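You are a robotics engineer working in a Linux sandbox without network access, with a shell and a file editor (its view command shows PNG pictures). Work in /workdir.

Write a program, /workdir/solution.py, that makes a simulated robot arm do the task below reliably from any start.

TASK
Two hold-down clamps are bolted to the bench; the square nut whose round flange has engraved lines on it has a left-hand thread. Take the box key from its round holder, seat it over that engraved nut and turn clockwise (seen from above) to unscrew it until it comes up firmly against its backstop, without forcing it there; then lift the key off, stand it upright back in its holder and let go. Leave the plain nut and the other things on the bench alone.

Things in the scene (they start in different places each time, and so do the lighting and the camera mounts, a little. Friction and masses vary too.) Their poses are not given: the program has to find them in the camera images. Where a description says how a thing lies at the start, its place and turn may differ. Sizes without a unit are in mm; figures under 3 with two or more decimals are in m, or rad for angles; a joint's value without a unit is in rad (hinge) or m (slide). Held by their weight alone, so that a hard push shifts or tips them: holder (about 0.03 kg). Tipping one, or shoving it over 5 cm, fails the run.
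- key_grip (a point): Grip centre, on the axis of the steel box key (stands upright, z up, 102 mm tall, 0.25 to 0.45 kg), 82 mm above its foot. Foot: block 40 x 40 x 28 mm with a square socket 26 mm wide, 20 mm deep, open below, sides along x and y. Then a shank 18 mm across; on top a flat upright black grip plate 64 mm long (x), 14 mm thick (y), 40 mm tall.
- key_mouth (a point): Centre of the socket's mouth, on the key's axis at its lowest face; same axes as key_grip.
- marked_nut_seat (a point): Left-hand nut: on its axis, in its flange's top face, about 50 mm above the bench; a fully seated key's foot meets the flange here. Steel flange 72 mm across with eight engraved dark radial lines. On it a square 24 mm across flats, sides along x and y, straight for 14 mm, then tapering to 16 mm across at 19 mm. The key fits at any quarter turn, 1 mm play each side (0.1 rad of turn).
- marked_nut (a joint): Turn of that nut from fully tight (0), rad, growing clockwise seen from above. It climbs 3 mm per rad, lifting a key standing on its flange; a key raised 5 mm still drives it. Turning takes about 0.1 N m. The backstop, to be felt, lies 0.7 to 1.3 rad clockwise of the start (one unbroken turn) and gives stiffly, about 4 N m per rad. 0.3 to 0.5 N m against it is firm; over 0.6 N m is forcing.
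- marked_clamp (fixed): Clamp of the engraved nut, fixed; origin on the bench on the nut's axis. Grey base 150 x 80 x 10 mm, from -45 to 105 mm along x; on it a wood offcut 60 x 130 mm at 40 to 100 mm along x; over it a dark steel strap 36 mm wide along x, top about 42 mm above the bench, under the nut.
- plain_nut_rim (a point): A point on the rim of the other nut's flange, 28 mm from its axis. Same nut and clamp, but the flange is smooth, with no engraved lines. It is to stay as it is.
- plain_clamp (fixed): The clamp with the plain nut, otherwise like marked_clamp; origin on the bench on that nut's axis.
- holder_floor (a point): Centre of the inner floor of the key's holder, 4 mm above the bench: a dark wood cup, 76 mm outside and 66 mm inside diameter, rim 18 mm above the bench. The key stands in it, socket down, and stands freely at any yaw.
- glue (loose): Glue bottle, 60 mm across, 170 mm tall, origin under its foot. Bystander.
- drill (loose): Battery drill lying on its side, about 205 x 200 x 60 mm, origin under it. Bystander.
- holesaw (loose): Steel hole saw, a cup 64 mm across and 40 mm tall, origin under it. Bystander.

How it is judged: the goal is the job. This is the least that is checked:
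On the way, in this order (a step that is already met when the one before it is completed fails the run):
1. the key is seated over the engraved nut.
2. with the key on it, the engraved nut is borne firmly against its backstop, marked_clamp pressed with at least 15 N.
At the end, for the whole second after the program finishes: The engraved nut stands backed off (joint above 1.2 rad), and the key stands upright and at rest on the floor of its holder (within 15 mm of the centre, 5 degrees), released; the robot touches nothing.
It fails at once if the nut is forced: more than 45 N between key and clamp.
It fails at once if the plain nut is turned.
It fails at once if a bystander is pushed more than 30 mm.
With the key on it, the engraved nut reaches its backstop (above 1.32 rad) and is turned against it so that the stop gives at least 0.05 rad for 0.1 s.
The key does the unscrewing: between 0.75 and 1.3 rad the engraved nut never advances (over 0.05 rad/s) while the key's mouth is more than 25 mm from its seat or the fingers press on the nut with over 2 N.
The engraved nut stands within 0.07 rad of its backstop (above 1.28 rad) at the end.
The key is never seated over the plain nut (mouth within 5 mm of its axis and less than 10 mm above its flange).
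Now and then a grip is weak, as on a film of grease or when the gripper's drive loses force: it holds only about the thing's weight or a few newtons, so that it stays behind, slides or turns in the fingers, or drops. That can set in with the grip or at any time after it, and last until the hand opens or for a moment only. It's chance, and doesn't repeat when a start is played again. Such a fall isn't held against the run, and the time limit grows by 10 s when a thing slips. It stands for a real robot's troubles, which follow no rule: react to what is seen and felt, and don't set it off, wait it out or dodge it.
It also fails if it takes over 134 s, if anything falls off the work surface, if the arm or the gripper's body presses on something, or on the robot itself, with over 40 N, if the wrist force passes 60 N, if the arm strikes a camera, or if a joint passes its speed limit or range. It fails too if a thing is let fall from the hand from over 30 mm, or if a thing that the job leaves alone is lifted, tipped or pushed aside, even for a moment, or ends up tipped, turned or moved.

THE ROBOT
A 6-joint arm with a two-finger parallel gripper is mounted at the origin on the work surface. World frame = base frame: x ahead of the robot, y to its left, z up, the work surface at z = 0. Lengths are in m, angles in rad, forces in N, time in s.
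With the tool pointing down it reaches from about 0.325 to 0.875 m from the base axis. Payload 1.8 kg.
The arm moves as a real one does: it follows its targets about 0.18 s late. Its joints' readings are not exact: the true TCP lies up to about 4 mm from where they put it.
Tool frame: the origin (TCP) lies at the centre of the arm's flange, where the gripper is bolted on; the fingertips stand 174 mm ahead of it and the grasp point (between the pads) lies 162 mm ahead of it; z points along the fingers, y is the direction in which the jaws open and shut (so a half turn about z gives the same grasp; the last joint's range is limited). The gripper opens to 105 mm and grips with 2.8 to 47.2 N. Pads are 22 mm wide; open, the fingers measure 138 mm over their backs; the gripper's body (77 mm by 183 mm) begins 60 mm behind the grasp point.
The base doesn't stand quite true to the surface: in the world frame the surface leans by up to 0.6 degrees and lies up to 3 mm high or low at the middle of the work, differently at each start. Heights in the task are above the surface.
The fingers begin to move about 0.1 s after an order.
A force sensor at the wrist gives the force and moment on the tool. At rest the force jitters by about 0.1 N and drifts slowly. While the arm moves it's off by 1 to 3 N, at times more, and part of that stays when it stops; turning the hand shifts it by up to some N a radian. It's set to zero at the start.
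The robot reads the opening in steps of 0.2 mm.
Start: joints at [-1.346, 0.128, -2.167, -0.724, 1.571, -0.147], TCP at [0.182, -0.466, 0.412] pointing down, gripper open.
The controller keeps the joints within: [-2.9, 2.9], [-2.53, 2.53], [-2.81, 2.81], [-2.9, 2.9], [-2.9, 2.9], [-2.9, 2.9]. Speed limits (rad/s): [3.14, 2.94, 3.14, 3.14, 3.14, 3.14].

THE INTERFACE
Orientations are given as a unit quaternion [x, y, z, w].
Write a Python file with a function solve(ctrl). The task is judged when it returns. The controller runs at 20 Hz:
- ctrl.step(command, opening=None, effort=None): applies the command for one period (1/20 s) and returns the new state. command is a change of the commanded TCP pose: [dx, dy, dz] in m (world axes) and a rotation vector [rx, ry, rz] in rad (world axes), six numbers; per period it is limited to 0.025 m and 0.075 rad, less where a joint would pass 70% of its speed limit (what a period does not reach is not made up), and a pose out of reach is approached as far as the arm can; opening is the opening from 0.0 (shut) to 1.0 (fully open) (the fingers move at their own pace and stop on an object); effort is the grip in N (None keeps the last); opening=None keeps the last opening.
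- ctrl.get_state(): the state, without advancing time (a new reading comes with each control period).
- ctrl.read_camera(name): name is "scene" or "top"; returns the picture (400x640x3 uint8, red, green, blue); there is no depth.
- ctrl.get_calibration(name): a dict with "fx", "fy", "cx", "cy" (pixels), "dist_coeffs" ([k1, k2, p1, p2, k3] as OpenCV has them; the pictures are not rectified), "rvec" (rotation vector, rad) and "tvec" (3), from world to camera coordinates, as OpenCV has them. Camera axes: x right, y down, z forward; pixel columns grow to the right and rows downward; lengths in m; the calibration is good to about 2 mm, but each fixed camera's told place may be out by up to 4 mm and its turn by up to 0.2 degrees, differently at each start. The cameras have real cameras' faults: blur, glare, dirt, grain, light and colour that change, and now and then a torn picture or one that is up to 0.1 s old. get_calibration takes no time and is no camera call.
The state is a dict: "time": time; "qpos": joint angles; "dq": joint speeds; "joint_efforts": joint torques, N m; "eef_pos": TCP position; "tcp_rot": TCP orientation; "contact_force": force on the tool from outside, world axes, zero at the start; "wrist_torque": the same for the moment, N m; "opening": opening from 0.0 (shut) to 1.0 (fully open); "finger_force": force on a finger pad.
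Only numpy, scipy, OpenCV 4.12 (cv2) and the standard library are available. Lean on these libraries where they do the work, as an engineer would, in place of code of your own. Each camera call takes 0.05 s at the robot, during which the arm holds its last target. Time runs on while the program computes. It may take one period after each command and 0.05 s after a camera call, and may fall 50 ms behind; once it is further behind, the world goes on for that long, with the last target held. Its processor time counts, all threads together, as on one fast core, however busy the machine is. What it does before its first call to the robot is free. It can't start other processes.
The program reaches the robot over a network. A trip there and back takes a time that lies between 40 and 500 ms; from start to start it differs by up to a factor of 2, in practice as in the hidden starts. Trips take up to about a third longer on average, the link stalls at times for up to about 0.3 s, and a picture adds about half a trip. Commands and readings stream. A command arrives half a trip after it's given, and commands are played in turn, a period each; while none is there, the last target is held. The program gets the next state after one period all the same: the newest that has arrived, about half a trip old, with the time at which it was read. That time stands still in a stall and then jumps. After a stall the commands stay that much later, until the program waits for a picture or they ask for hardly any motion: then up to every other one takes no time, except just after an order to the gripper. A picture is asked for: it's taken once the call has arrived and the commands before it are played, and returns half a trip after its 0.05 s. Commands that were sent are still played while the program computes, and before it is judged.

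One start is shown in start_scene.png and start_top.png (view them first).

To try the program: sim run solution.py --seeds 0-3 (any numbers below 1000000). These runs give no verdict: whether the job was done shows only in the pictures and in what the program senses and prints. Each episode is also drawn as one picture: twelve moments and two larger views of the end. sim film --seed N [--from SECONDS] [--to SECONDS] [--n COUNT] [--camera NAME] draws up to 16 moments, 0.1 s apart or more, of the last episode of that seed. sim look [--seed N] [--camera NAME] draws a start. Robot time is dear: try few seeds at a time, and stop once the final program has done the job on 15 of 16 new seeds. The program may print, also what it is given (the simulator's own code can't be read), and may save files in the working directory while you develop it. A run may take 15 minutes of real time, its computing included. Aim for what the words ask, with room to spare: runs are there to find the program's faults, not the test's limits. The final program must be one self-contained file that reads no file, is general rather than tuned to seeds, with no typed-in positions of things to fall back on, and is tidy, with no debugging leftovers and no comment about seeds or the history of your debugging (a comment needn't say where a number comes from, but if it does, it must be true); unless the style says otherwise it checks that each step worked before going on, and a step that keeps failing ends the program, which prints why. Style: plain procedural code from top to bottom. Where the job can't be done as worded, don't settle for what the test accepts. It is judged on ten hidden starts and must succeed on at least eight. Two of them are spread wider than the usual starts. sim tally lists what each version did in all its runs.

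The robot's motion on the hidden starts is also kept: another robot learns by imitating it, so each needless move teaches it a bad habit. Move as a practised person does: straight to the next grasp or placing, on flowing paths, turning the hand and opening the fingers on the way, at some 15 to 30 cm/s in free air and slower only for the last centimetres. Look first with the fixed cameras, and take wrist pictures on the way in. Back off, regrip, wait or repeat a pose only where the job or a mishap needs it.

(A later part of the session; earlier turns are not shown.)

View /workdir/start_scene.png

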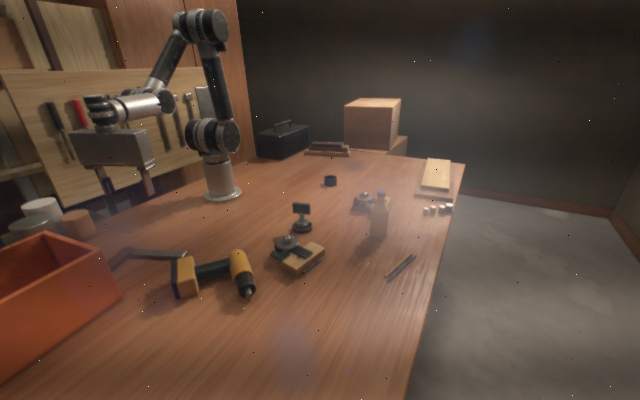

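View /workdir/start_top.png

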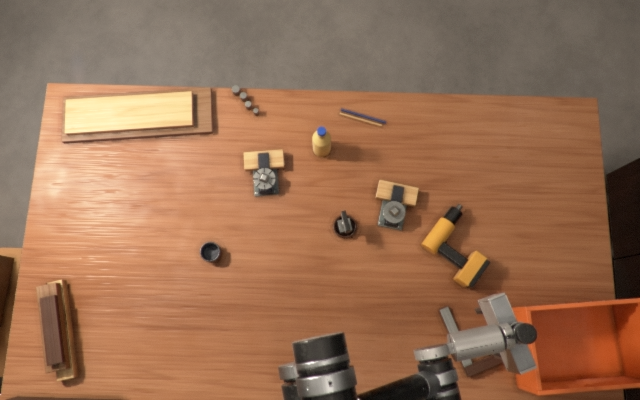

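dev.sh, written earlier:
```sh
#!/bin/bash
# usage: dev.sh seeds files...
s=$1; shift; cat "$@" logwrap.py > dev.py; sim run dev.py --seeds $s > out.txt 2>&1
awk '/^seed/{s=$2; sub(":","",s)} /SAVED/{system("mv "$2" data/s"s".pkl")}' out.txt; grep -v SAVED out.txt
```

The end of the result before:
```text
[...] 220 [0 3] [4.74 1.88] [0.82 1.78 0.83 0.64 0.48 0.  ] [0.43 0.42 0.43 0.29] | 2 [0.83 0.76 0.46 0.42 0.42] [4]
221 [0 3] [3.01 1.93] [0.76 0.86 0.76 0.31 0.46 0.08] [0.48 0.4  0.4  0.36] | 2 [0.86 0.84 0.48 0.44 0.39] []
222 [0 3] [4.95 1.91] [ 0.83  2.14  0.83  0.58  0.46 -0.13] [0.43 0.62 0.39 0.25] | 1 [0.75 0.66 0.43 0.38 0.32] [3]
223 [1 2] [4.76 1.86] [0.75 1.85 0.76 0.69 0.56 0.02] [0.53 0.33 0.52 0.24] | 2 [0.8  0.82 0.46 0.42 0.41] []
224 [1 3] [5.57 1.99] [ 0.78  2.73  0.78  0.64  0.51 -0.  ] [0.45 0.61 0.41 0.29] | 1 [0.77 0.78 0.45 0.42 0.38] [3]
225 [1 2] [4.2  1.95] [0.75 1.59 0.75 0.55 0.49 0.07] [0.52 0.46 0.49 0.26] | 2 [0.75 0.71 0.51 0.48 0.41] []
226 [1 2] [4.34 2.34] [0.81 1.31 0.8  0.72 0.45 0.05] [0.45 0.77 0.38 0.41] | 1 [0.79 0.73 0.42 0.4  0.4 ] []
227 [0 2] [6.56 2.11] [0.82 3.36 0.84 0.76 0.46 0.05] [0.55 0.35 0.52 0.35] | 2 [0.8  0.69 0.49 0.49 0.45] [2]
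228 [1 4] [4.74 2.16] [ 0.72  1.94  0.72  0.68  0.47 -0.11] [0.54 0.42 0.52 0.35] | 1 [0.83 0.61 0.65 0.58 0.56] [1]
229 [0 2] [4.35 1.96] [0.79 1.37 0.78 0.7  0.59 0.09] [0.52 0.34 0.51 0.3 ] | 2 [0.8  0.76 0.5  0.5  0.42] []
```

```bash
cd /workdir && python3 - <<'E'
import pickle,glob,numpy as np
rows=sum([pickle.load(open(f,'rb')) for f in sorted(glob.glob('rows*.pkl'))],[])
for a,b in [(2,0),(3,0),(2,1),(1,1),(1.5,1.5),(2,2),(3,1)]:
    T=[];O=[]
    for sd,r,cl,k,nut in rows:
        t=np.argmax(r[:,1]+2*(r[:,2]+r[:,3]));s=r[:,1]+a*r[:,2]+b*r[:,3];T.append(s[t]);O.append(np.delete(s,t).max())
    T=np.array(T);O=np.array(O);print(a,b,np.sort(T)[:4].round(2),np.sort(O)[-4:].round(2),np.sort(T-O)[:4].round(2))
E
diff <(grep -v DBG full.py) solution.py && echo sync; grep -n "find_key_in_holder\|rate_as_key\|clamps" audit.py inject.py f1.py f2.py
```

```text
2 0 [2.39 2.39 2.4  2.5 ] [1.78 1.79 1.8  1.9 ] [0.6  0.82 0.86 0.98]
3 0 [3.14 3.15 3.18 3.18] [2.45 2.5  2.54 2.69] [0.84 0.86 0.87 0.88]
2 1 [2.7  2.99 3.07 3.1 ] [2.   2.   2.01 2.18] [1.02 1.08 1.29 1.29]
1 1 [1.94 2.21 2.3  2.34] [1.54 1.56 1.57 1.66] [0.77 0.84 1.01 1.1 ]
1.5 1.5 [2.47 2.9  2.92 2.97] [1.97 2.   2.04 2.11] [0.93 1.13 1.33 1.35]
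2 2 [3.01 3.45 3.59 3.64] [2.4  2.43 2.56 2.56] [1.08 1.41 1.56 1.66]
3 1 [3.46 3.77 3.82 3.84] [2.57 2.65 2.7  2.79] [1.07 1.2  1.31 1.33]
sync
audit.py:18:        k=[find_key_in_holder(t,s,search(t,key_in_holder_model,np.arange(8)*np.pi/8,3)) for t,s in((a,sa),(b,sb))]
```

```bash
cd /workdir && python3 - <<'E'
from ed import *
rep('''    """How much better the key in its holder explains a place than the hole saw; its pose in each picture."""''',
'''    """How much a place looks like the key in its holder and unlike the hole saw; its pose in each picture."""''')
rep('''    print("DBG key %.2f" % gains.max())
    return gains.max(), np.array(poses)[:, gains.argmax()]
''','''    poses = np.array(poses)[:, gains.argmax()]
    likeness = [best(match(cam, key_in_holder_model, pose, 3))[0] for cam, pose in zip(cams, poses)]
    print("DBG key %.2f" % (gains.max() + np.dot(likeness, [2, 1])))
    return gains.max() + np.dot(likeness, [2, 1]), poses        # from the side, other things overlap it
''')
rep('''    gain, poses = best([(0.0, None)] + [rate_as_key([top, side], place) for place in places])
    if gain < 0.6:''','''    rating, poses = best([(0.0, None)] + [rate_as_key([top, side], place) for place in places])
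    if rating < 2.3:''')
rep('''def search(cam, model, yaws, count, taken=()):
    """Rough poses of the best separate matches within the arm's reach, away from the places taken."""''',
'''def search(cam, model, yaws, count):
    """Rough poses of the best separate matches within the arm's reach."""''')
rep('''all(norm(pose[:2] - other[:2]) > 0.06 for other in [*places, *taken])''','''all(norm(pose[:2] - other) > 0.06 for other in places)''')
rep('''np.arange(32) * np.pi / 16, 3)
        nut''','''np.arange(32) * np.pi / 16, 5)
        nut''')
rep('''np.pi / 8, 2 + count, taken=clamps[:2])''','''np.pi / 8, 3 + count)''')
rep('''            return SimpleNamespace(nut=nut, clamps=clamps[:2], holder''','''            clamps = [clamp for clamp in clamps if norm(clamp[:2] - holder) > 0.08]
            return SimpleNamespace(nut=nut, clamps=clamps[:2], holder''')
save()
E
export OPENBLAS_NUM_THREADS=1
python3 tp.py no 1007 $(seq 0 20) >o1 2>&1 & python3 tp.py no 21 22 23 $(seq 115 127) $(seq 145 149) >o2 2>&1 & python3 tp.py no $(seq 150 158) $(seq 200 211) >o3 2>&1 & python3 tp.py no $(seq 212 229) >o4 2>&1 & wait; cat o1 o2 o3 o4; rm o1 o2 o3 o4
```

```text
1007 engr 0.36 key 1.53 key 3.10 key 1.50 key 2.01 pose [ 0.454  0.134  0.194 -0.001 -0.005] [11.921 -2.217]  1.22
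0 engr 0.04 engr 0.39 key 1.70 key 2.99 key 1.51 key 1.54 pose [ 0.484  0.128  0.604  0.003 -0.001] [-14.432  14.768]  1.29
1 engr 0.37 key 5.34 key 1.40 key 1.35 key 1.67 pose [ 0.524 -0.077  2.55  -0.001  0.   ] [  6.926 -12.192]  1.03
2 engr 0.43 key 5.09 key 0.85 key 1.15 key 1.35 pose [ 0.452  0.01   0.751 -0.001 -0.001] [-9.381  2.773]  1.09
3 engr 0.40 key 0.69 key 4.37 key 1.51 key 1.28 pose [ 0.464 -0.061  2.818 -0.001 -0.003] [ 2.821 -3.544]  1.06
4 engr 0.03 engr 0.41 key 4.76 key 0.79 key 1.47 key 1.82 pose [ 0.562  0.038  0.724 -0.002 -0.002] [-5.558 11.621]  1.27
5 engr 0.40 key 3.94 key 1.77 key 1.62 key 1.36 pose [ 0.564 -0.027  2.979 -0.002 -0.004] [ 3.352 -4.993]  1.11
6 engr 0.42 key 4.54 key 0.66 key 1.56 key 1.67 pose [ 0.525  0.034  2.404 -0.003 -0.003] [-3.269  6.27 ]  1.17
7 engr 0.41 key 5.05 key 0.95 key 1.91 key 1.70 pose [ 0.424 -0.141  0.82  -0.002 -0.001] [-3.284  4.126]  1.14
8 engr 0.01 engr 0.43 key 4.85 key 0.64 key 1.38 key 1.16 pose [ 0.446  0.027  2.741  0.002 -0.001] [ 7.659 -5.809]  1.20
9 engr 0.04 engr 0.41 key 3.16 key 1.48 key 1.58 key 1.56 pose [ 0.489  0.071  2.852  0.001 -0.006] [-8.526  3.619]  1.27
10 engr 0.40 key 4.35 key 1.06 key 1.66 key 1.62 pose [ 0.461  0.07   2.554 -0.    -0.003] [-0.28  6.6 ]  1.09
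11 engr 0.36 key 0.95 key 1.58 key 3.58 key 1.40 pose [ 0.552 -0.083  0.272  0.001  0.002] [ 8.196 -4.982]  1.15
12 engr 0.43 key 5.06 key 1.17 key 1.67 key 1.51 pose [ 0.504 -0.067 -0.075  0.002  0.002] [ 5.091 -6.521]  1.21
13 engr 0.44 key 3.97 key 1.37 key 1.71 key 1.75 pose [ 0.549 -0.062  0.033  0.001 -0.004] [-2.291 -1.571]  1.04
14 engr 0.02 engr 0.36 key 1.41 key 4.06 key 1.62 key 1.16 pose [ 0.523 -0.053  2.714 -0.004  0.001] [-1.691  1.491]  1.23
15 engr 0.47 key 1.37 key 5.67 key 1.57 key 1.73 pose [ 0.431 -0.044  2.946 -0.003  0.005] [ 5.356 -7.212]  1.09
16 engr 0.03 engr 0.46 key 3.93 key 1.26 key 1.39 key 1.42 pose [ 0.591  0.054  0.258 -0.001 -0.   ] [ 3.9   10.825]  1.34
17 engr 0.03 engr 0.40 key 4.45 key 1.45 key 1.70 key 1.75 pose [ 0.46  -0.007  0.119 -0.    -0.004] [ 7.23  -7.162]  1.27
18 engr 0.43 key 5.38 key 0.97 key 1.58 key 1.79 pose [ 0.464  0.07   0.375  0.    -0.002] [4.411 0.986]  1.13
19 engr 0.46 key 4.03 key 1.50 key 1.29 key 1.50 pose [ 0.529  0.038 -0.107 -0.     0.001] [-4.468 -0.992]  1.12
20 engr 0.39 key 4.46 key 0.64 key 1.59 key 1.73 pose [ 0.518 -0.072  0.483  0.004  0.005] [0.703 4.656]  1.13
21 engr 0.03 engr 0.42 key 0.99 key 4.10 key 1.57 key 1.98 pose [ 0.445 -0.094  2.718 -0.    -0.003] [-13.036   4.254]  1.25
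22 engr 0.42 key 0.65 key 4.00 key 1.44 key 1.69 pose [ 0.44  -0.091  3.018 -0.001 -0.   ] [-1.227  3.598]  1.07
23 engr 0.47 key 1.51 key 5.25 key 1.48 key 1.66 pose [ 0.514 -0.026  0.033 -0.001  0.002] [-2.52  10.431]  1.06
115 engr 0.38 key 1.16 key 5.60 key 1.58 key 1.75 pose [ 0.496 -0.111  0.19  -0.    -0.001] [ 4.729 -8.148]  1.03
116 engr 0.41 key 1.63 key 3.52 key 1.66 key 1.73 pose [ 0.513  0.026  0.755 -0.002  0.002] [ 3.48 -0.05]  1.17
117 engr 0.43 key 1.35 key 4.29 key 1.70 key 1.26 pose [ 0.57  -0.008  0.23  -0.003 -0.   ] [-1.381 -0.578]  1.09
118 engr 0.38 key 1.76 key 3.56 key 1.76 key 1.61 pose [ 0.472  0.06   0.027  0.004 -0.001] [  4.855 -11.855]  1.30
119 engr 0.44 key 4.78 key 1.31 key 1.50 key 1.91 pose [ 0.514 -0.009  2.54   0.001  0.   ] [-0.904 -7.618]  1.16
120 engr 0.42 key 3.45 key 0.58 key 1.50 key 1.52 pose [ 0.439 -0.112  0.038  0.004  0.   ] [2.521 0.916]  1.19
121 engr 0.43 key 1.26 key 5.32 key 1.66 key 1.46 pose [ 0.418  0.102  0.347 -0.001 -0.002] [ 3.247 11.465]  1.17
122 engr 0.02 engr 0.43 key 1.39 key 4.63 key 1.85 key 1.39 pose [ 0.435 -0.017  2.77   0.001 -0.003] [ 8.14  -1.087]  1.29
123 engr 0.37 key 4.86 key 1.09 key 1.31 key 1.72 pose [ 0.431  0.079  0.678 -0.001 -0.002] [-10.2     6.611]  1.18
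124 engr 0.05 engr 0.47 key 3.90 key 1.48 key 1.78 key 1.75 pose [0.544 0.096 0.25  0.001 0.001] [-10.306  10.537]  1.25
125 engr 0.43 key 3.54 key 1.54 key 1.64 key 1.67 pose [ 0.472 -0.094  2.782 -0.    -0.001] [11.228 -7.939]  1.06
126 engr 0.45 key 3.47 key 1.69 key 1.79 key 1.81 pose [ 0.508  0.06   2.496 -0.003 -0.   ] [-2.974 11.286]  1.22
127 engr 0.45 key 1.29 key 5.27 key 1.56 key 1.59 pose [ 0.476  0.038  0.128 -0.001 -0.001] [-4.307 -1.085]  1.05
145 engr 0.41 key 2.00 key 4.36 key 1.62 key 1.69 pose [ 0.428 -0.124  0.228  0.002  0.001] [ 8.638 -5.213]  1.23
146 engr 0.03 engr 0.40 key 1.16 key 3.54 key 1.53 key 1.53 pose [ 0.542  0.148  0.227 -0.001 -0.002] [-2.041 -0.997]  1.24
147 engr 0.02 engr 0.45 key 3.56 key 1.31 key 1.46 key 1.22 pose [0.544 0.123 2.425 0.002 0.004] [ 3.814 -8.355]  1.13
148 engr 0.02 engr 0.43 key 1.10 key 3.11 key 1.82 key 0.99 pose [ 0.577  0.017  0.711 -0.001  0.002] [-3.271  2.512]  1.32
149 engr 0.02 engr 0.46 key 1.55 key 3.49 key 1.84 key 1.71 pose [ 0.518 -0.066  0.473 -0.002  0.005] [7.213 1.889]  1.37
150 engr 0.03 engr 0.39 key 1.87 key 3.20 key 1.78 key 1.41 pose [ 0.51   0.042  0.009 -0.002 -0.001] [11.32 -2.26]  1.38
151 engr 0.43 key 3.90 key 1.51 key 1.66 key 1.88 pose [ 0.557 -0.035  0.322  0.001 -0.001] [ 5.372 -4.209]  1.16
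152 engr 0.06 engr 0.38 key 1.10 key 4.95 key 1.55 key 1.36 pose [ 0.437 -0.04   0.687 -0.004  0.003] [10.927 -2.513]  1.10
153 engr 0.04 engr 0.34 key 3.74 key 0.94 key 1.76 key 1.45 pose [ 0.447  0.136  2.94  -0.001  0.002] [-0.785 -2.576]  1.11
154 engr 0.02 engr 0.42 key 4.89 key 1.21 key 1.65 key 1.48 pose [0.434 0.006 0.392 0.002 0.006] [10.009 -5.616]  1.19
155 engr 0.44 key 0.95 key 3.70 key 1.61 key 1.38 pose [ 0.506 -0.127  0.769 -0.001  0.   ] [-5.022 -0.284]  1.13
156 engr 0.45 key 1.53 key 4.84 key 1.99 key 1.62 pose [ 0.434 -0.013  2.928 -0.002  0.002] [-4.34   1.427]  1.07
157 engr 0.40 key 4.08 key 1.27 key 1.57 key 1.58 pose [ 0.513 -0.01   0.577  0.001 -0.003] [-1.32   2.937]  1.22
158 engr 0.43 key 4.70 key 1.30 key 1.71 key 1.74 pose [ 0.524 -0.062  2.694  0.003 -0.004] [-3.637  1.9  ]  1.18
200 engr 0.46 key 4.74 key 1.41 key 1.66 key 1.59 pose [ 0.502 -0.031  2.582 -0.002  0.001] [3.837 3.755]  1.18
201 engr 0.45 key 3.78 key 1.21 key 1.63 key 1.70 pose [0.474 0.059 2.483 0.005 0.   ] [ 12.497 -16.489]  1.17
202 engr 0.03 engr 0.37 key 3.07 key 1.58 key 1.55 key 1.36 pose [ 0.496  0.027  2.612  0.003 -0.004] [  7.212 -13.526]  1.30
203 engr 0.06 engr 0.41 key 4.44 key 0.81 key 1.72 key 1.39 pose [ 0.457 -0.093 -0.025  0.     0.001] [-0.287 -4.432]  1.22
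204 engr 0.01 engr 0.36 key 6.03 key 1.45 key 1.78 key 1.75 pose [ 0.508  0.015  0.061 -0.     0.001] [-3.675  5.344]  1.32
205 engr 0.04 engr 0.36 key 4.77 key 0.88 key 1.38 key 1.89 pose [ 0.526 -0.053  3.053 -0.003 -0.002] [-5.621  1.992]  1.30
206 engr 0.02 engr 0.44 key 4.36 key 1.37 key 1.53 key 1.44 pose [ 0.565 -0.028  0.49   0.003  0.   ] [ 2.216 -8.154]  1.21
207 engr 0.42 key 1.12 key 3.56 key 1.94 key 1.19 pose [ 0.532 -0.045  2.343 -0.004  0.003] [-2.703  7.309]  1.19
208 engr 0.01 engr 0.42 key 5.09 key 0.77 key 1.76 key 1.55 pose [ 0.465 -0.074  0.445  0.002 -0.   ] [2.814 9.596]  1.27
209 engr 0.46 key 0.92 key 3.91 key 1.53 key 1.75 pose [ 0.497  0.072  0.408 -0.001 -0.003] [-8.873 20.085]  1.12
210 engr 0.45 key 0.67 key 4.15 key 1.62 key 1.72 pose [ 0.464  0.048  0.367 -0.004 -0.001] [-4.877 14.132]  1.29
211 engr 0.36 key 1.04 key 5.33 key 1.56 key 1.26 pose [ 0.574 -0.005  0.398  0.     0.001] [ 8.168 -4.02 ]  1.08
212 engr 0.40 key 5.15 key 0.94 key 1.53 key 1.68 pose [ 0.451 -0.09   0.047  0.     0.   ] [-6.221  9.412]  1.19
213 engr 0.41 key 3.55 key 1.59 key 1.25 key 1.72 pose [ 0.466  0.133  2.936 -0.002  0.001] [ 10.879 -11.953]  1.17
214 engr 0.41 key 4.79 key 1.36 key 1.52 key 1.45 pose [ 0.45   0.003  2.548 -0.001  0.001] [4.5  0.54]  1.20
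215 engr 0.03 engr 0.33 key 5.17 key 1.13 key 1.70 key 1.70 pose [ 0.456 -0.008  0.753 -0.002 -0.003] [1.401 7.263]  1.30
216 engr 0.05 engr 0.40 key 4.25 key 1.29 key 1.54 key 1.65 pose [ 0.459  0.002  2.576  0.    -0.005] [-8.366  1.666]  1.24
217 engr 0.38 key 3.95 key 1.42 key 1.70 key 1.46 pose [ 0.448  0.095  0.484 -0.     0.005] [-0.751  2.249]  1.22
218 engr 0.03 engr 0.40 key 4.38 key 1.22 key 1.34 key 2.18 pose [ 0.565 -0.011  2.61  -0.003 -0.004] [-3.547 15.895]  1.31
219 engr 0.45 key 4.57 key 1.15 key 1.73 key 1.77 pose [ 0.483 -0.053  2.554 -0.     0.004] [ 7.837 -7.849]  1.22
220 engr 0.05 engr 0.43 key 4.09 key 1.02 key 1.49 key 1.58 pose [0.478 0.003 0.539 0.002 0.001] [3.262 2.887]  1.21
221 engr 0.07 engr 0.45 key 2.70 key 1.68 key 1.62 key 1.57 pose [ 0.46   0.083  2.443  0.004 -0.004] [ 12.773 -14.428]  1.27
222 engr 0.42 key 4.37 key 1.11 key 1.44 key 1.66 pose [ 0.463 -0.124  0.374 -0.    -0.001] [3.153 7.929]  1.20
223 engr 0.02 engr 0.41 key 1.04 key 4.07 key 1.62 key 1.41 pose [ 0.562  0.024  0.57   0.001 -0.002] [ 3.905 -7.657]  1.29
224 engr 0.41 key 0.93 key 4.93 key 1.63 key 1.71 pose [ 0.512 -0.005  0.354 -0.001  0.001] [-3.492 -3.207]  1.21
225 engr 0.02 engr 0.47 key 1.56 key 3.64 key 1.69 key 1.32 pose [ 0.489  0.065  0.654 -0.001 -0.001] [ 3.329 -2.765]  1.22
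226 engr 0.42 key 1.41 key 3.62 key 1.93 key 1.65 pose [0.452 0.055 0.396 0.    0.001] [-6.993 14.051]  1.10
227 engr 0.04 engr 0.40 key 5.79 key 1.05 key 1.75 key 1.55 pose [0.459 0.049 2.912 0.001 0.001] [ 5.235 -1.721]  1.26
228 engr 0.45 key 1.38 key 4.06 key 1.62 key 1.50 pose [ 0.472 -0.116  0.37   0.003  0.004] [-0.691  6.561]  1.11
229 engr 0.02 engr 0.38 key 3.64 key 1.32 key 1.66 key 1.51 pose [ 0.59   0.091  0.429 -0.    -0.003] [ 6.354 -1.848]  1.33
```

```bash
cd /workdir && grep -v DBG full.py > solution.py && awk 'length>120' solution.py && python3 -m py_compile solution.py && sim run solution.py --seeds 2000-2007
```

```text
seed 2000: ran (33.94 s, 1.02 s of it while the program computed)
  peaks (forces smoothed over 0.04 s; joint_speed as a share of its limit): {'wrist_N': 24.41, 'joint_speed': 0.33}
  printed:
    Turned 1.49 rad, ending at 0.38 N m.
    Done: the nut is at its backstop and the key stands in its holder.
seed 2001: ran (28.73 s, 0.92 s of it while the program computed)
  peaks (forces smoothed over 0.04 s; joint_speed as a share of its limit): {'wrist_N': 22.23, 'joint_speed': 0.34}
  printed:
    Turned 1.14 rad, ending at 0.38 N m.
    Done: the nut is at its backstop and the key stands in its holder.
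seed 2002: ran (42.91 s, 2.15 s of it while the program computed)
  peaks (forces smoothed over 0.04 s; joint_speed as a share of its limit): {'wrist_N': 29.12, 'joint_speed': 0.32}
  printed:
    Turned 1.20 rad, ending at 0.38 N m.
    Done: the nut is at its backstop and the key stands in its holder.
seed 2003: ran (29.88 s, 1.04 s of it while the program computed)
  peaks (forces smoothed over 0.04 s; joint_speed as a share of its limit): {'wrist_N': 27.47, 'joint_speed': 0.37}
  printed:
    Turned 1.29 rad, ending at 0.36 N m.
    Done: the nut is at its backstop and the key stands in its holder.
seed 2004: ran (28.82 s, 1.28 s of it while the program computed)
  peaks (forces smoothed over 0.04 s; joint_speed as a share of its limit): {'wrist_N': 17.01, 'joint_speed': 0.3}
  printed:
    Turned 1.06 rad, ending at 0.36 N m.
    Done: the nut is at its backstop and the key stands in its holder.
seed 2005: ran (29.42 s, 0.99 s of it while the program computed)
  peaks (forces smoothed over 0.04 s; joint_speed as a share of its limit): {'wrist_N': 18.73, 'joint_speed': 0.47}
  printed:
    Turned 1.02 rad, ending at 0.37 N m.
    Done: the nut is at its backstop and the key stands in its holder.
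seed 2006: ran (30.61 s, 1.14 s of it while the program computed)
  peaks (forces smoothed over 0.04 s; joint_speed as a share of its limit): {'wrist_N': 14.3, 'joint_speed': 0.3}
  printed:
    Turned 1.19 rad, ending at 0.38 N m.
    Done: the nut is at its backstop and the key stands in its holder.
seed 2007: ran (34.98 s, 1.25 s of it while the program computed)
  peaks (forces smoothed over 0.04 s; joint_speed as a share of its limit): {'wrist_N': 23.35, 'joint_speed': 0.37}
  printed:
    Turned 1.32 rad, ending at 0.38 N m.
    Done: the nut is at its backstop and the key stands in its holder.
seed 2000 drawn, picture: /workdir/pics/film_116_2000.png
seed 2001 drawn, picture: /workdir/pics/film_116_2001.png
seed 2002 drawn, picture: /workdir/pics/film_116_2002.png
seed 2003 drawn, picture: /workdir/pics/film_116_2003.png
seed 2004 drawn, picture: /workdir/pics/film_116_2004.png
seed 2005 drawn, picture: /workdir/pics/film_116_2005.png
seed 2006 drawn, picture: /workdir/pics/film_116_2006.png
seed 2007 drawn, picture: /workdir/pics/film_116_2007.png
8 run
```

View /workdir/pics/film_116_2002.png

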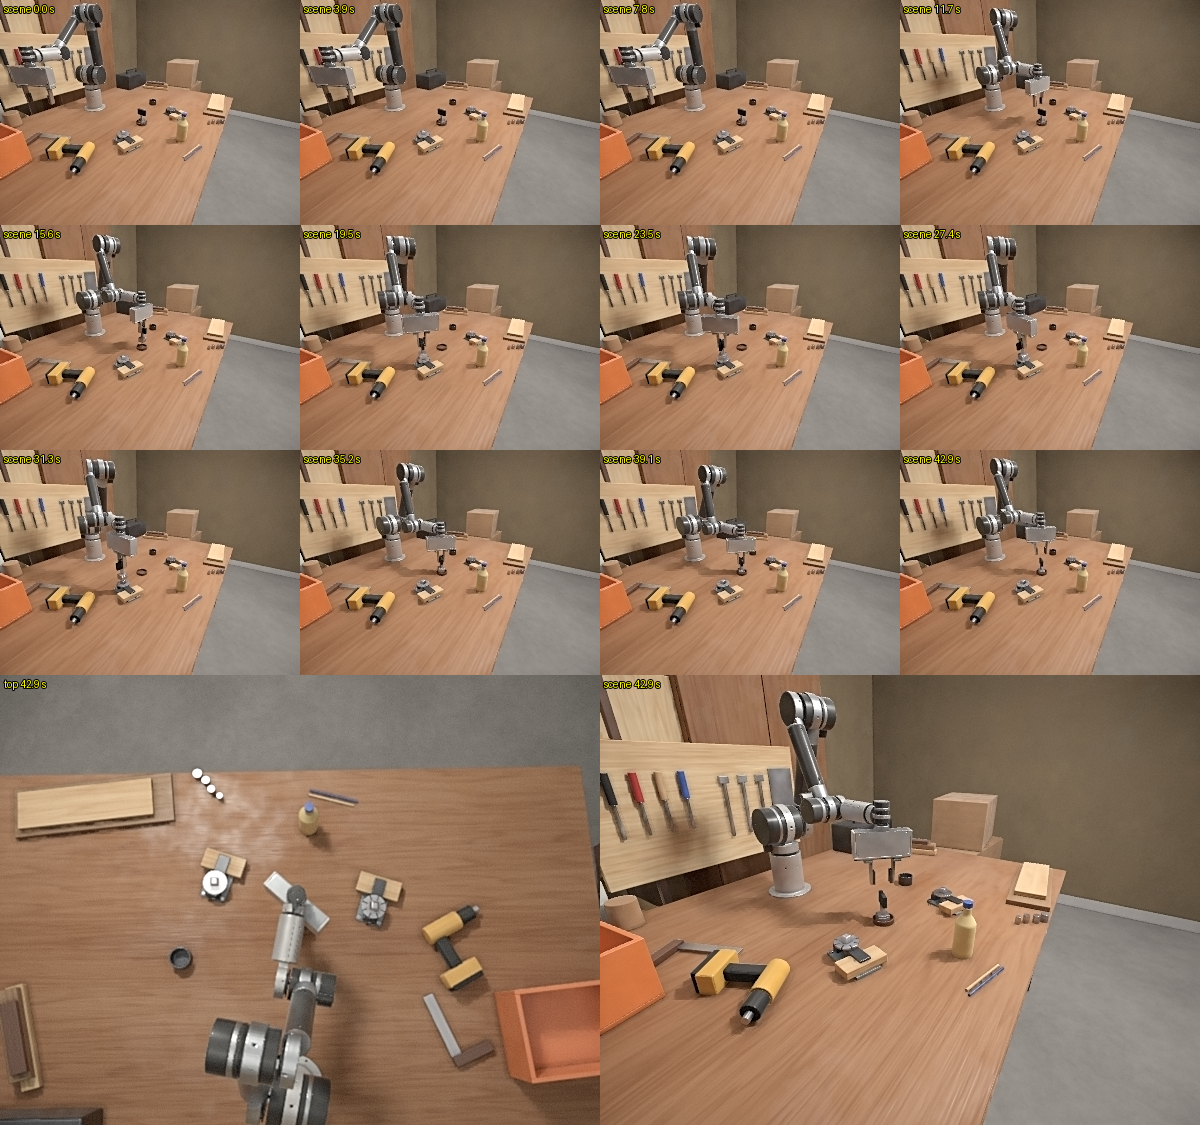

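```bash
cd /workdir && cat > g3.py <<'E'

def solve(ctrl):
    cv2.setNumThreads(1)
    np.set_printoptions(precision=3, suppress=True)
    survey(ctrl)
E
cat dev.sh; ./dev.sh 2002 full.py g3.py; cat out.txt | head -40
```

```bash
cd /workdir && sim run solution.py --seeds 2008-2015
```

```text
#!/bin/bash
# usage: dev.sh seeds files...
s=$1; shift; cat "$@" logwrap.py > dev.py; sim run dev.py --seeds $s > out.txt 2>&1
awk '/^seed/{s=$2; sub(":","",s)} /SAVED/{system("mv "$2" data/s"s".pkl")}' out.txt; grep -v SAVED out.txt
seed 2002: ran (10.34 s, 2.07 s of it while the program computed)
  peaks (forces smoothed over 0.04 s; joint_speed as a share of its limit): {'wrist_N': 0.01, 'joint_speed': 0.0}
  printed:
    DBG engr 0.35
    DBG key 1.19
    DBG key 1.56
    DBG key 1.77
    DBG key 1.46
    DBG engr 0.36
    DBG key 1.11
    DBG key 1.56
    DBG key 1.80
    DBG key 4.03
    DBG key 1.46
    DBG key 1.26
    DBG pose [ 0.485 -0.017  3.074 -0.003 -0.003] [-10.444   8.433]
1 run
seed 2002: ran (10.34 s, 2.07 s of it while the program computed)
  peaks (forces smoothed over 0.04 s; joint_speed as a share of its limit): {'wrist_N': 0.01, 'joint_speed': 0.0}
  printed:
    DBG engr 0.35
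    DBG key 1.19
    DBG key 1.56
    DBG key 1.77
    DBG key 1.46
    DBG engr 0.36
    DBG key 1.11
    DBG key 1.56
    DBG key 1.80
    DBG key 4.03
    DBG key 1.46
    DBG key 1.26
    DBG pose [ 0.485 -0.017  3.074 -0.003 -0.003] [-10.444   8.433]
    SAVED /workdir/data/r-0.015375.pkl
1 run
```

```text
seed 2008: ran (31.85 s, 1.12 s of it while the program computed)
  peaks (forces smoothed over 0.04 s; joint_speed as a share of its limit): {'wrist_N': 16.37, 'joint_speed': 0.55}
  printed:
    Turned 1.30 rad, ending at 0.37 N m.
    Done: the nut is at its backstop and the key stands in its holder.
seed 2009: ran (29.36 s, 1.14 s of it while the program computed)
  peaks (forces smoothed over 0.04 s; joint_speed as a share of its limit): {'wrist_N': 19.67, 'joint_speed': 0.5}
  printed:
    Turned 1.37 rad, ending at 0.37 N m.
    Done: the nut is at its backstop and the key stands in its holder.
seed 2010: ran (36.89 s, 1.18 s of it while the program computed)
  peaks (forces smoothed over 0.04 s; joint_speed as a share of its limit): {'wrist_N': 19.41, 'joint_speed': 0.33}
  printed:
    Taking the key again: the grip went weak while turning.
    Turned 1.30 rad, ending at 0.38 N m.
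    Done: the nut is at its backstop and the key stands in its holder.
seed 2011: ran (26.62 s, 1.03 s of it while the program computed)
  peaks (forces smoothed over 0.04 s; joint_speed as a share of its limit): {'wrist_N': 19.14, 'joint_speed': 0.33}
  printed:
    Turned 1.06 rad, ending at 0.36 N m.
    Done: the nut is at its backstop and the key stands in its holder.
seed 2012: ran (35.04 s, 1.17 s of it while the program computed)
  peaks (forces smoothed over 0.04 s; joint_speed as a share of its limit): {'wrist_N': 22.77, 'joint_speed': 0.53}
  printed:
    Turned 1.45 rad, ending at 0.39 N m.
    Done: the nut is at its backstop and the key stands in its holder.
seed 2013: ran (30.38 s, 1.06 s of it while the program computed)
  peaks (forces smoothed over 0.04 s; joint_speed as a share of its limit): {'wrist_N': 16.24, 'joint_speed': 0.3}
  printed:
    Turned 1.05 rad, ending at 0.38 N m.
    Done: the nut is at its backstop and the key stands in its holder.
seed 2014: ran (30.93 s, 1.06 s of it while the program computed)
  peaks (forces smoothed over 0.04 s; joint_speed as a share of its limit): {'wrist_N': 19.23, 'joint_speed': 0.46}
  printed:
    Turned 1.10 rad, ending at 0.38 N m.
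    Done: the nut is at its backstop and the key stands in its holder.
seed 2015: ran (27.57 s, 1.21 s of it while the program computed)
  peaks (forces smoothed over 0.04 s; joint_speed as a share of its limit): {'wrist_N': 18.12, 'joint_speed': 0.35}
  printed:
    Turned 1.27 rad, ending at 0.39 N m.
    Done: the nut is at its backstop and the key stands in its holder.
seed 2008 drawn, picture: /workdir/pics/film_125_2008.png
seed 2009 drawn, picture: /workdir/pics/film_125_2009.png
seed 2010 drawn, picture: /workdir/pics/film_125_2010.png
seed 2011 drawn, picture: /workdir/pics/film_125_2011.png
seed 2012 drawn, picture: /workdir/pics/film_125_2012.png
seed 2013 drawn, picture: /workdir/pics/film_125_2013.png
seed 2014 drawn, picture: /workdir/pics/film_125_2014.png
seed 2015 drawn, picture: /workdir/pics/film_125_2015.png
8 run
```

```bash
cd /workdir && python3 - <<'E'
import cv2,glob,numpy as np
T=[]
for s in range(2000,2016):
    f=f'pics/film_{116 if s<2008 else 125}_{s}.png';im=cv2.imread(f)[675:,600:]
    c=cv2.resize(im[130:330,180:420],None,fx=1.65,fy=1.65,interpolation=cv2.INTER_CUBIC);cv2.putText(c,str(s),(5,20),0,.6,(0,255,255),2);T.append(c)
cv2.imwrite('a.png',np.vstack([np.hstack(T[i:i+4]) for i in range(0,16,4)]))
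E
sim tally | tail -40; grep -n -i "dbg\|seed\|open(" solution.py; wc -l solution.py
```

View /workdir/a.png

```text
versions 1-4: 16 runs
version 5, dev.py: 6 runs, on seeds 7-12; peak wrist force 71 N, highest fall 80 mm, largest shift of a thing to be left alone 0 mm
version 6, dev.py: 58 runs, on seeds 115-127,145-158,200-229,1007; peak wrist force 0 N, highest fall 0 mm, largest shift of a thing to be left alone 0 mm
version 7, dev.py: 4 runs, on seeds 13-16; peak wrist force 19 N, highest fall 0 mm, largest shift of a thing to be left alone 0 mm
version 8, dev.py: 3 runs, on seeds 10-12; peak wrist force 65 N, highest fall 54 mm, largest shift of a thing to be left alone 4 mm
version 9, dev.py: 2 runs, on seeds 17-18; peak wrist force 34 N, highest fall 1 mm, largest shift of a thing to be left alone 0 mm
version 10, dev.py: 3 runs, on seeds 10-12; peak wrist force 84 N, highest fall 56 mm, largest shift of a thing to be left alone 16 mm
version 11, dev.py: 2 runs, on seeds 19-20; peak wrist force 34 N, highest fall 15 mm, largest shift of a thing to be left alone 0 mm
version 12, dev.py: 3 runs, on seeds 10-12; peak wrist force 77 N, highest fall 68 mm, largest shift of a thing to be left alone 0 mm
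version 13, dev.py: 3 runs, on seeds 21-23; peak wrist force 24 N, highest fall 56 mm, largest shift of a thing to be left alone 0 mm
version 14, solution.py: 8 runs, on seeds 1000-1007; peak wrist force 25 N, highest fall 0 mm, largest shift of a thing to be left alone 0 mm
version 15, solution.py as it stands: 16 runs, on seeds 2000-2015; peak wrist force 29 N, highest fall 0 mm, largest shift of a thing to be left alone 0 mm
version 16, dev.py: 1 runs, on seeds 2002; peak wrist force 0 N, highest fall 0 mm, largest shift of a thing to be left alone 0 mm
814 solution.py
```

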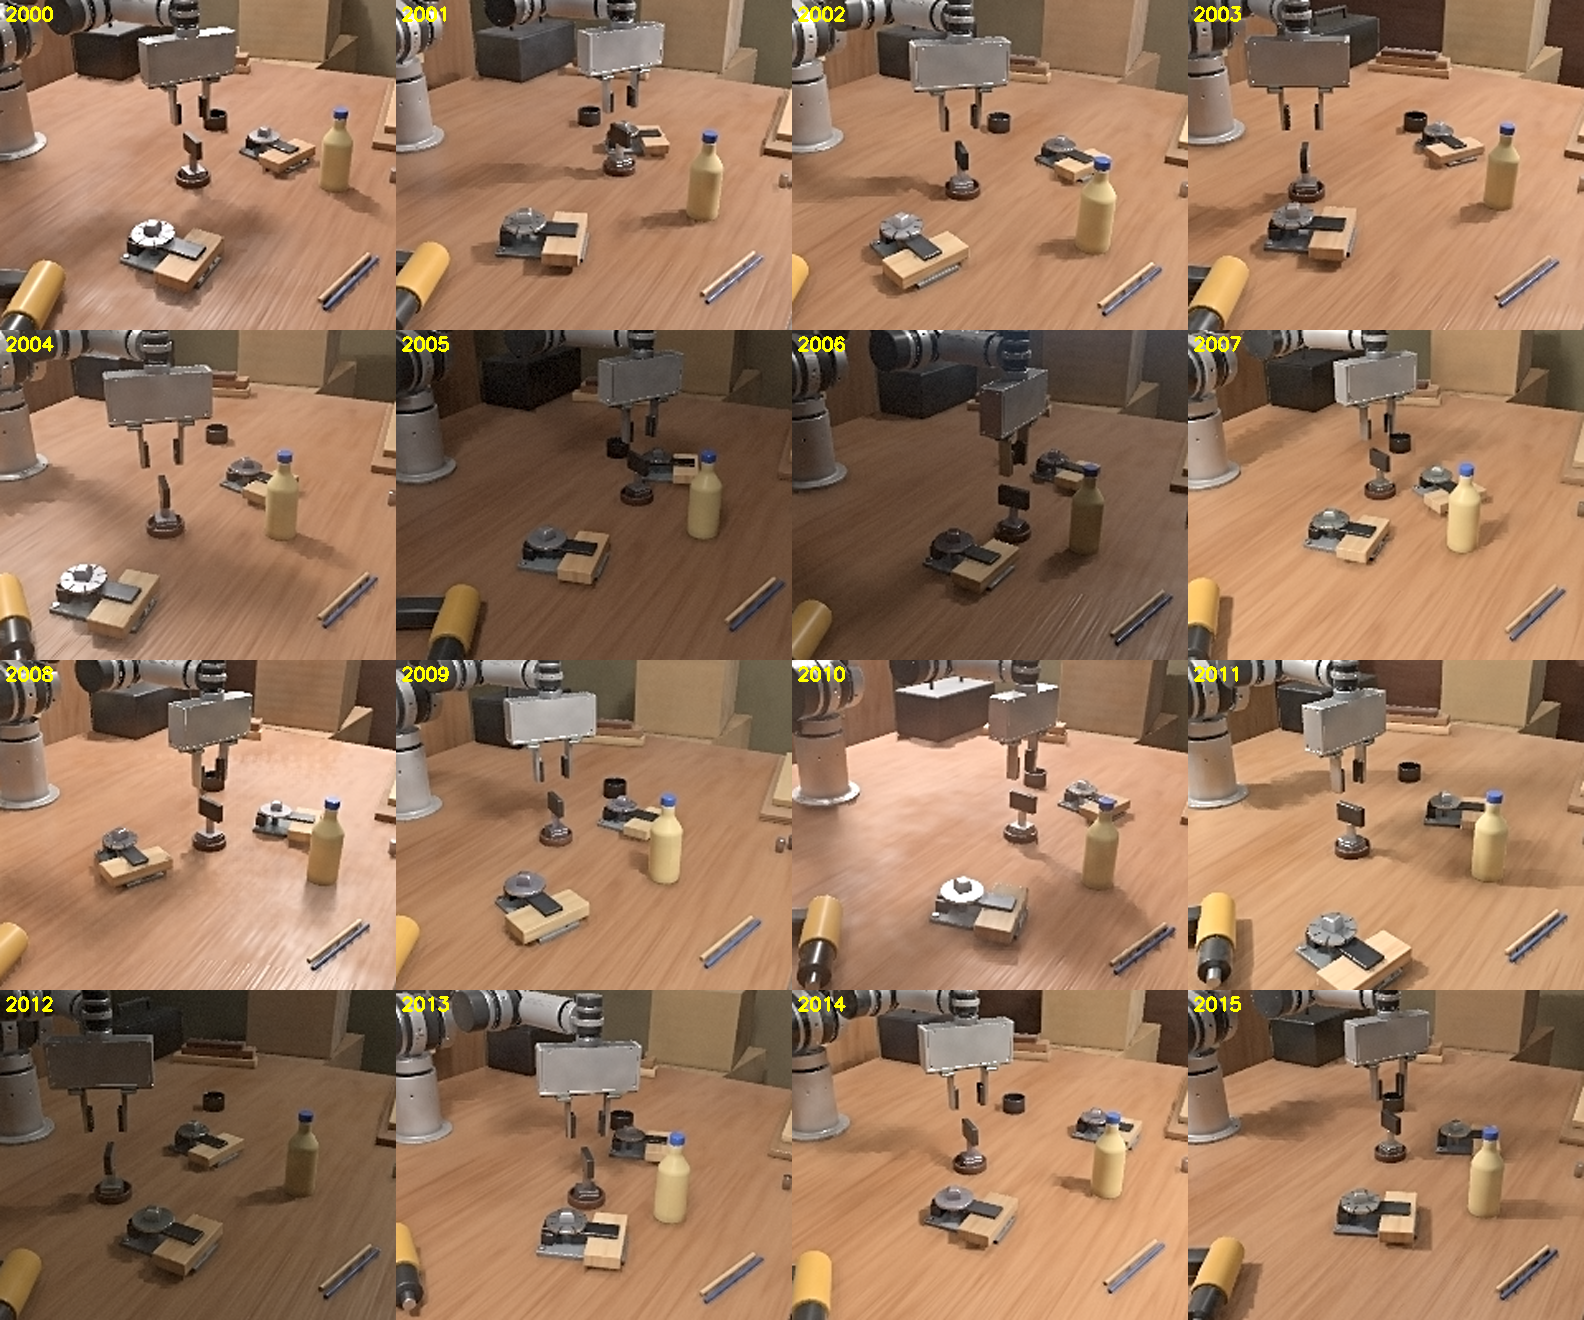

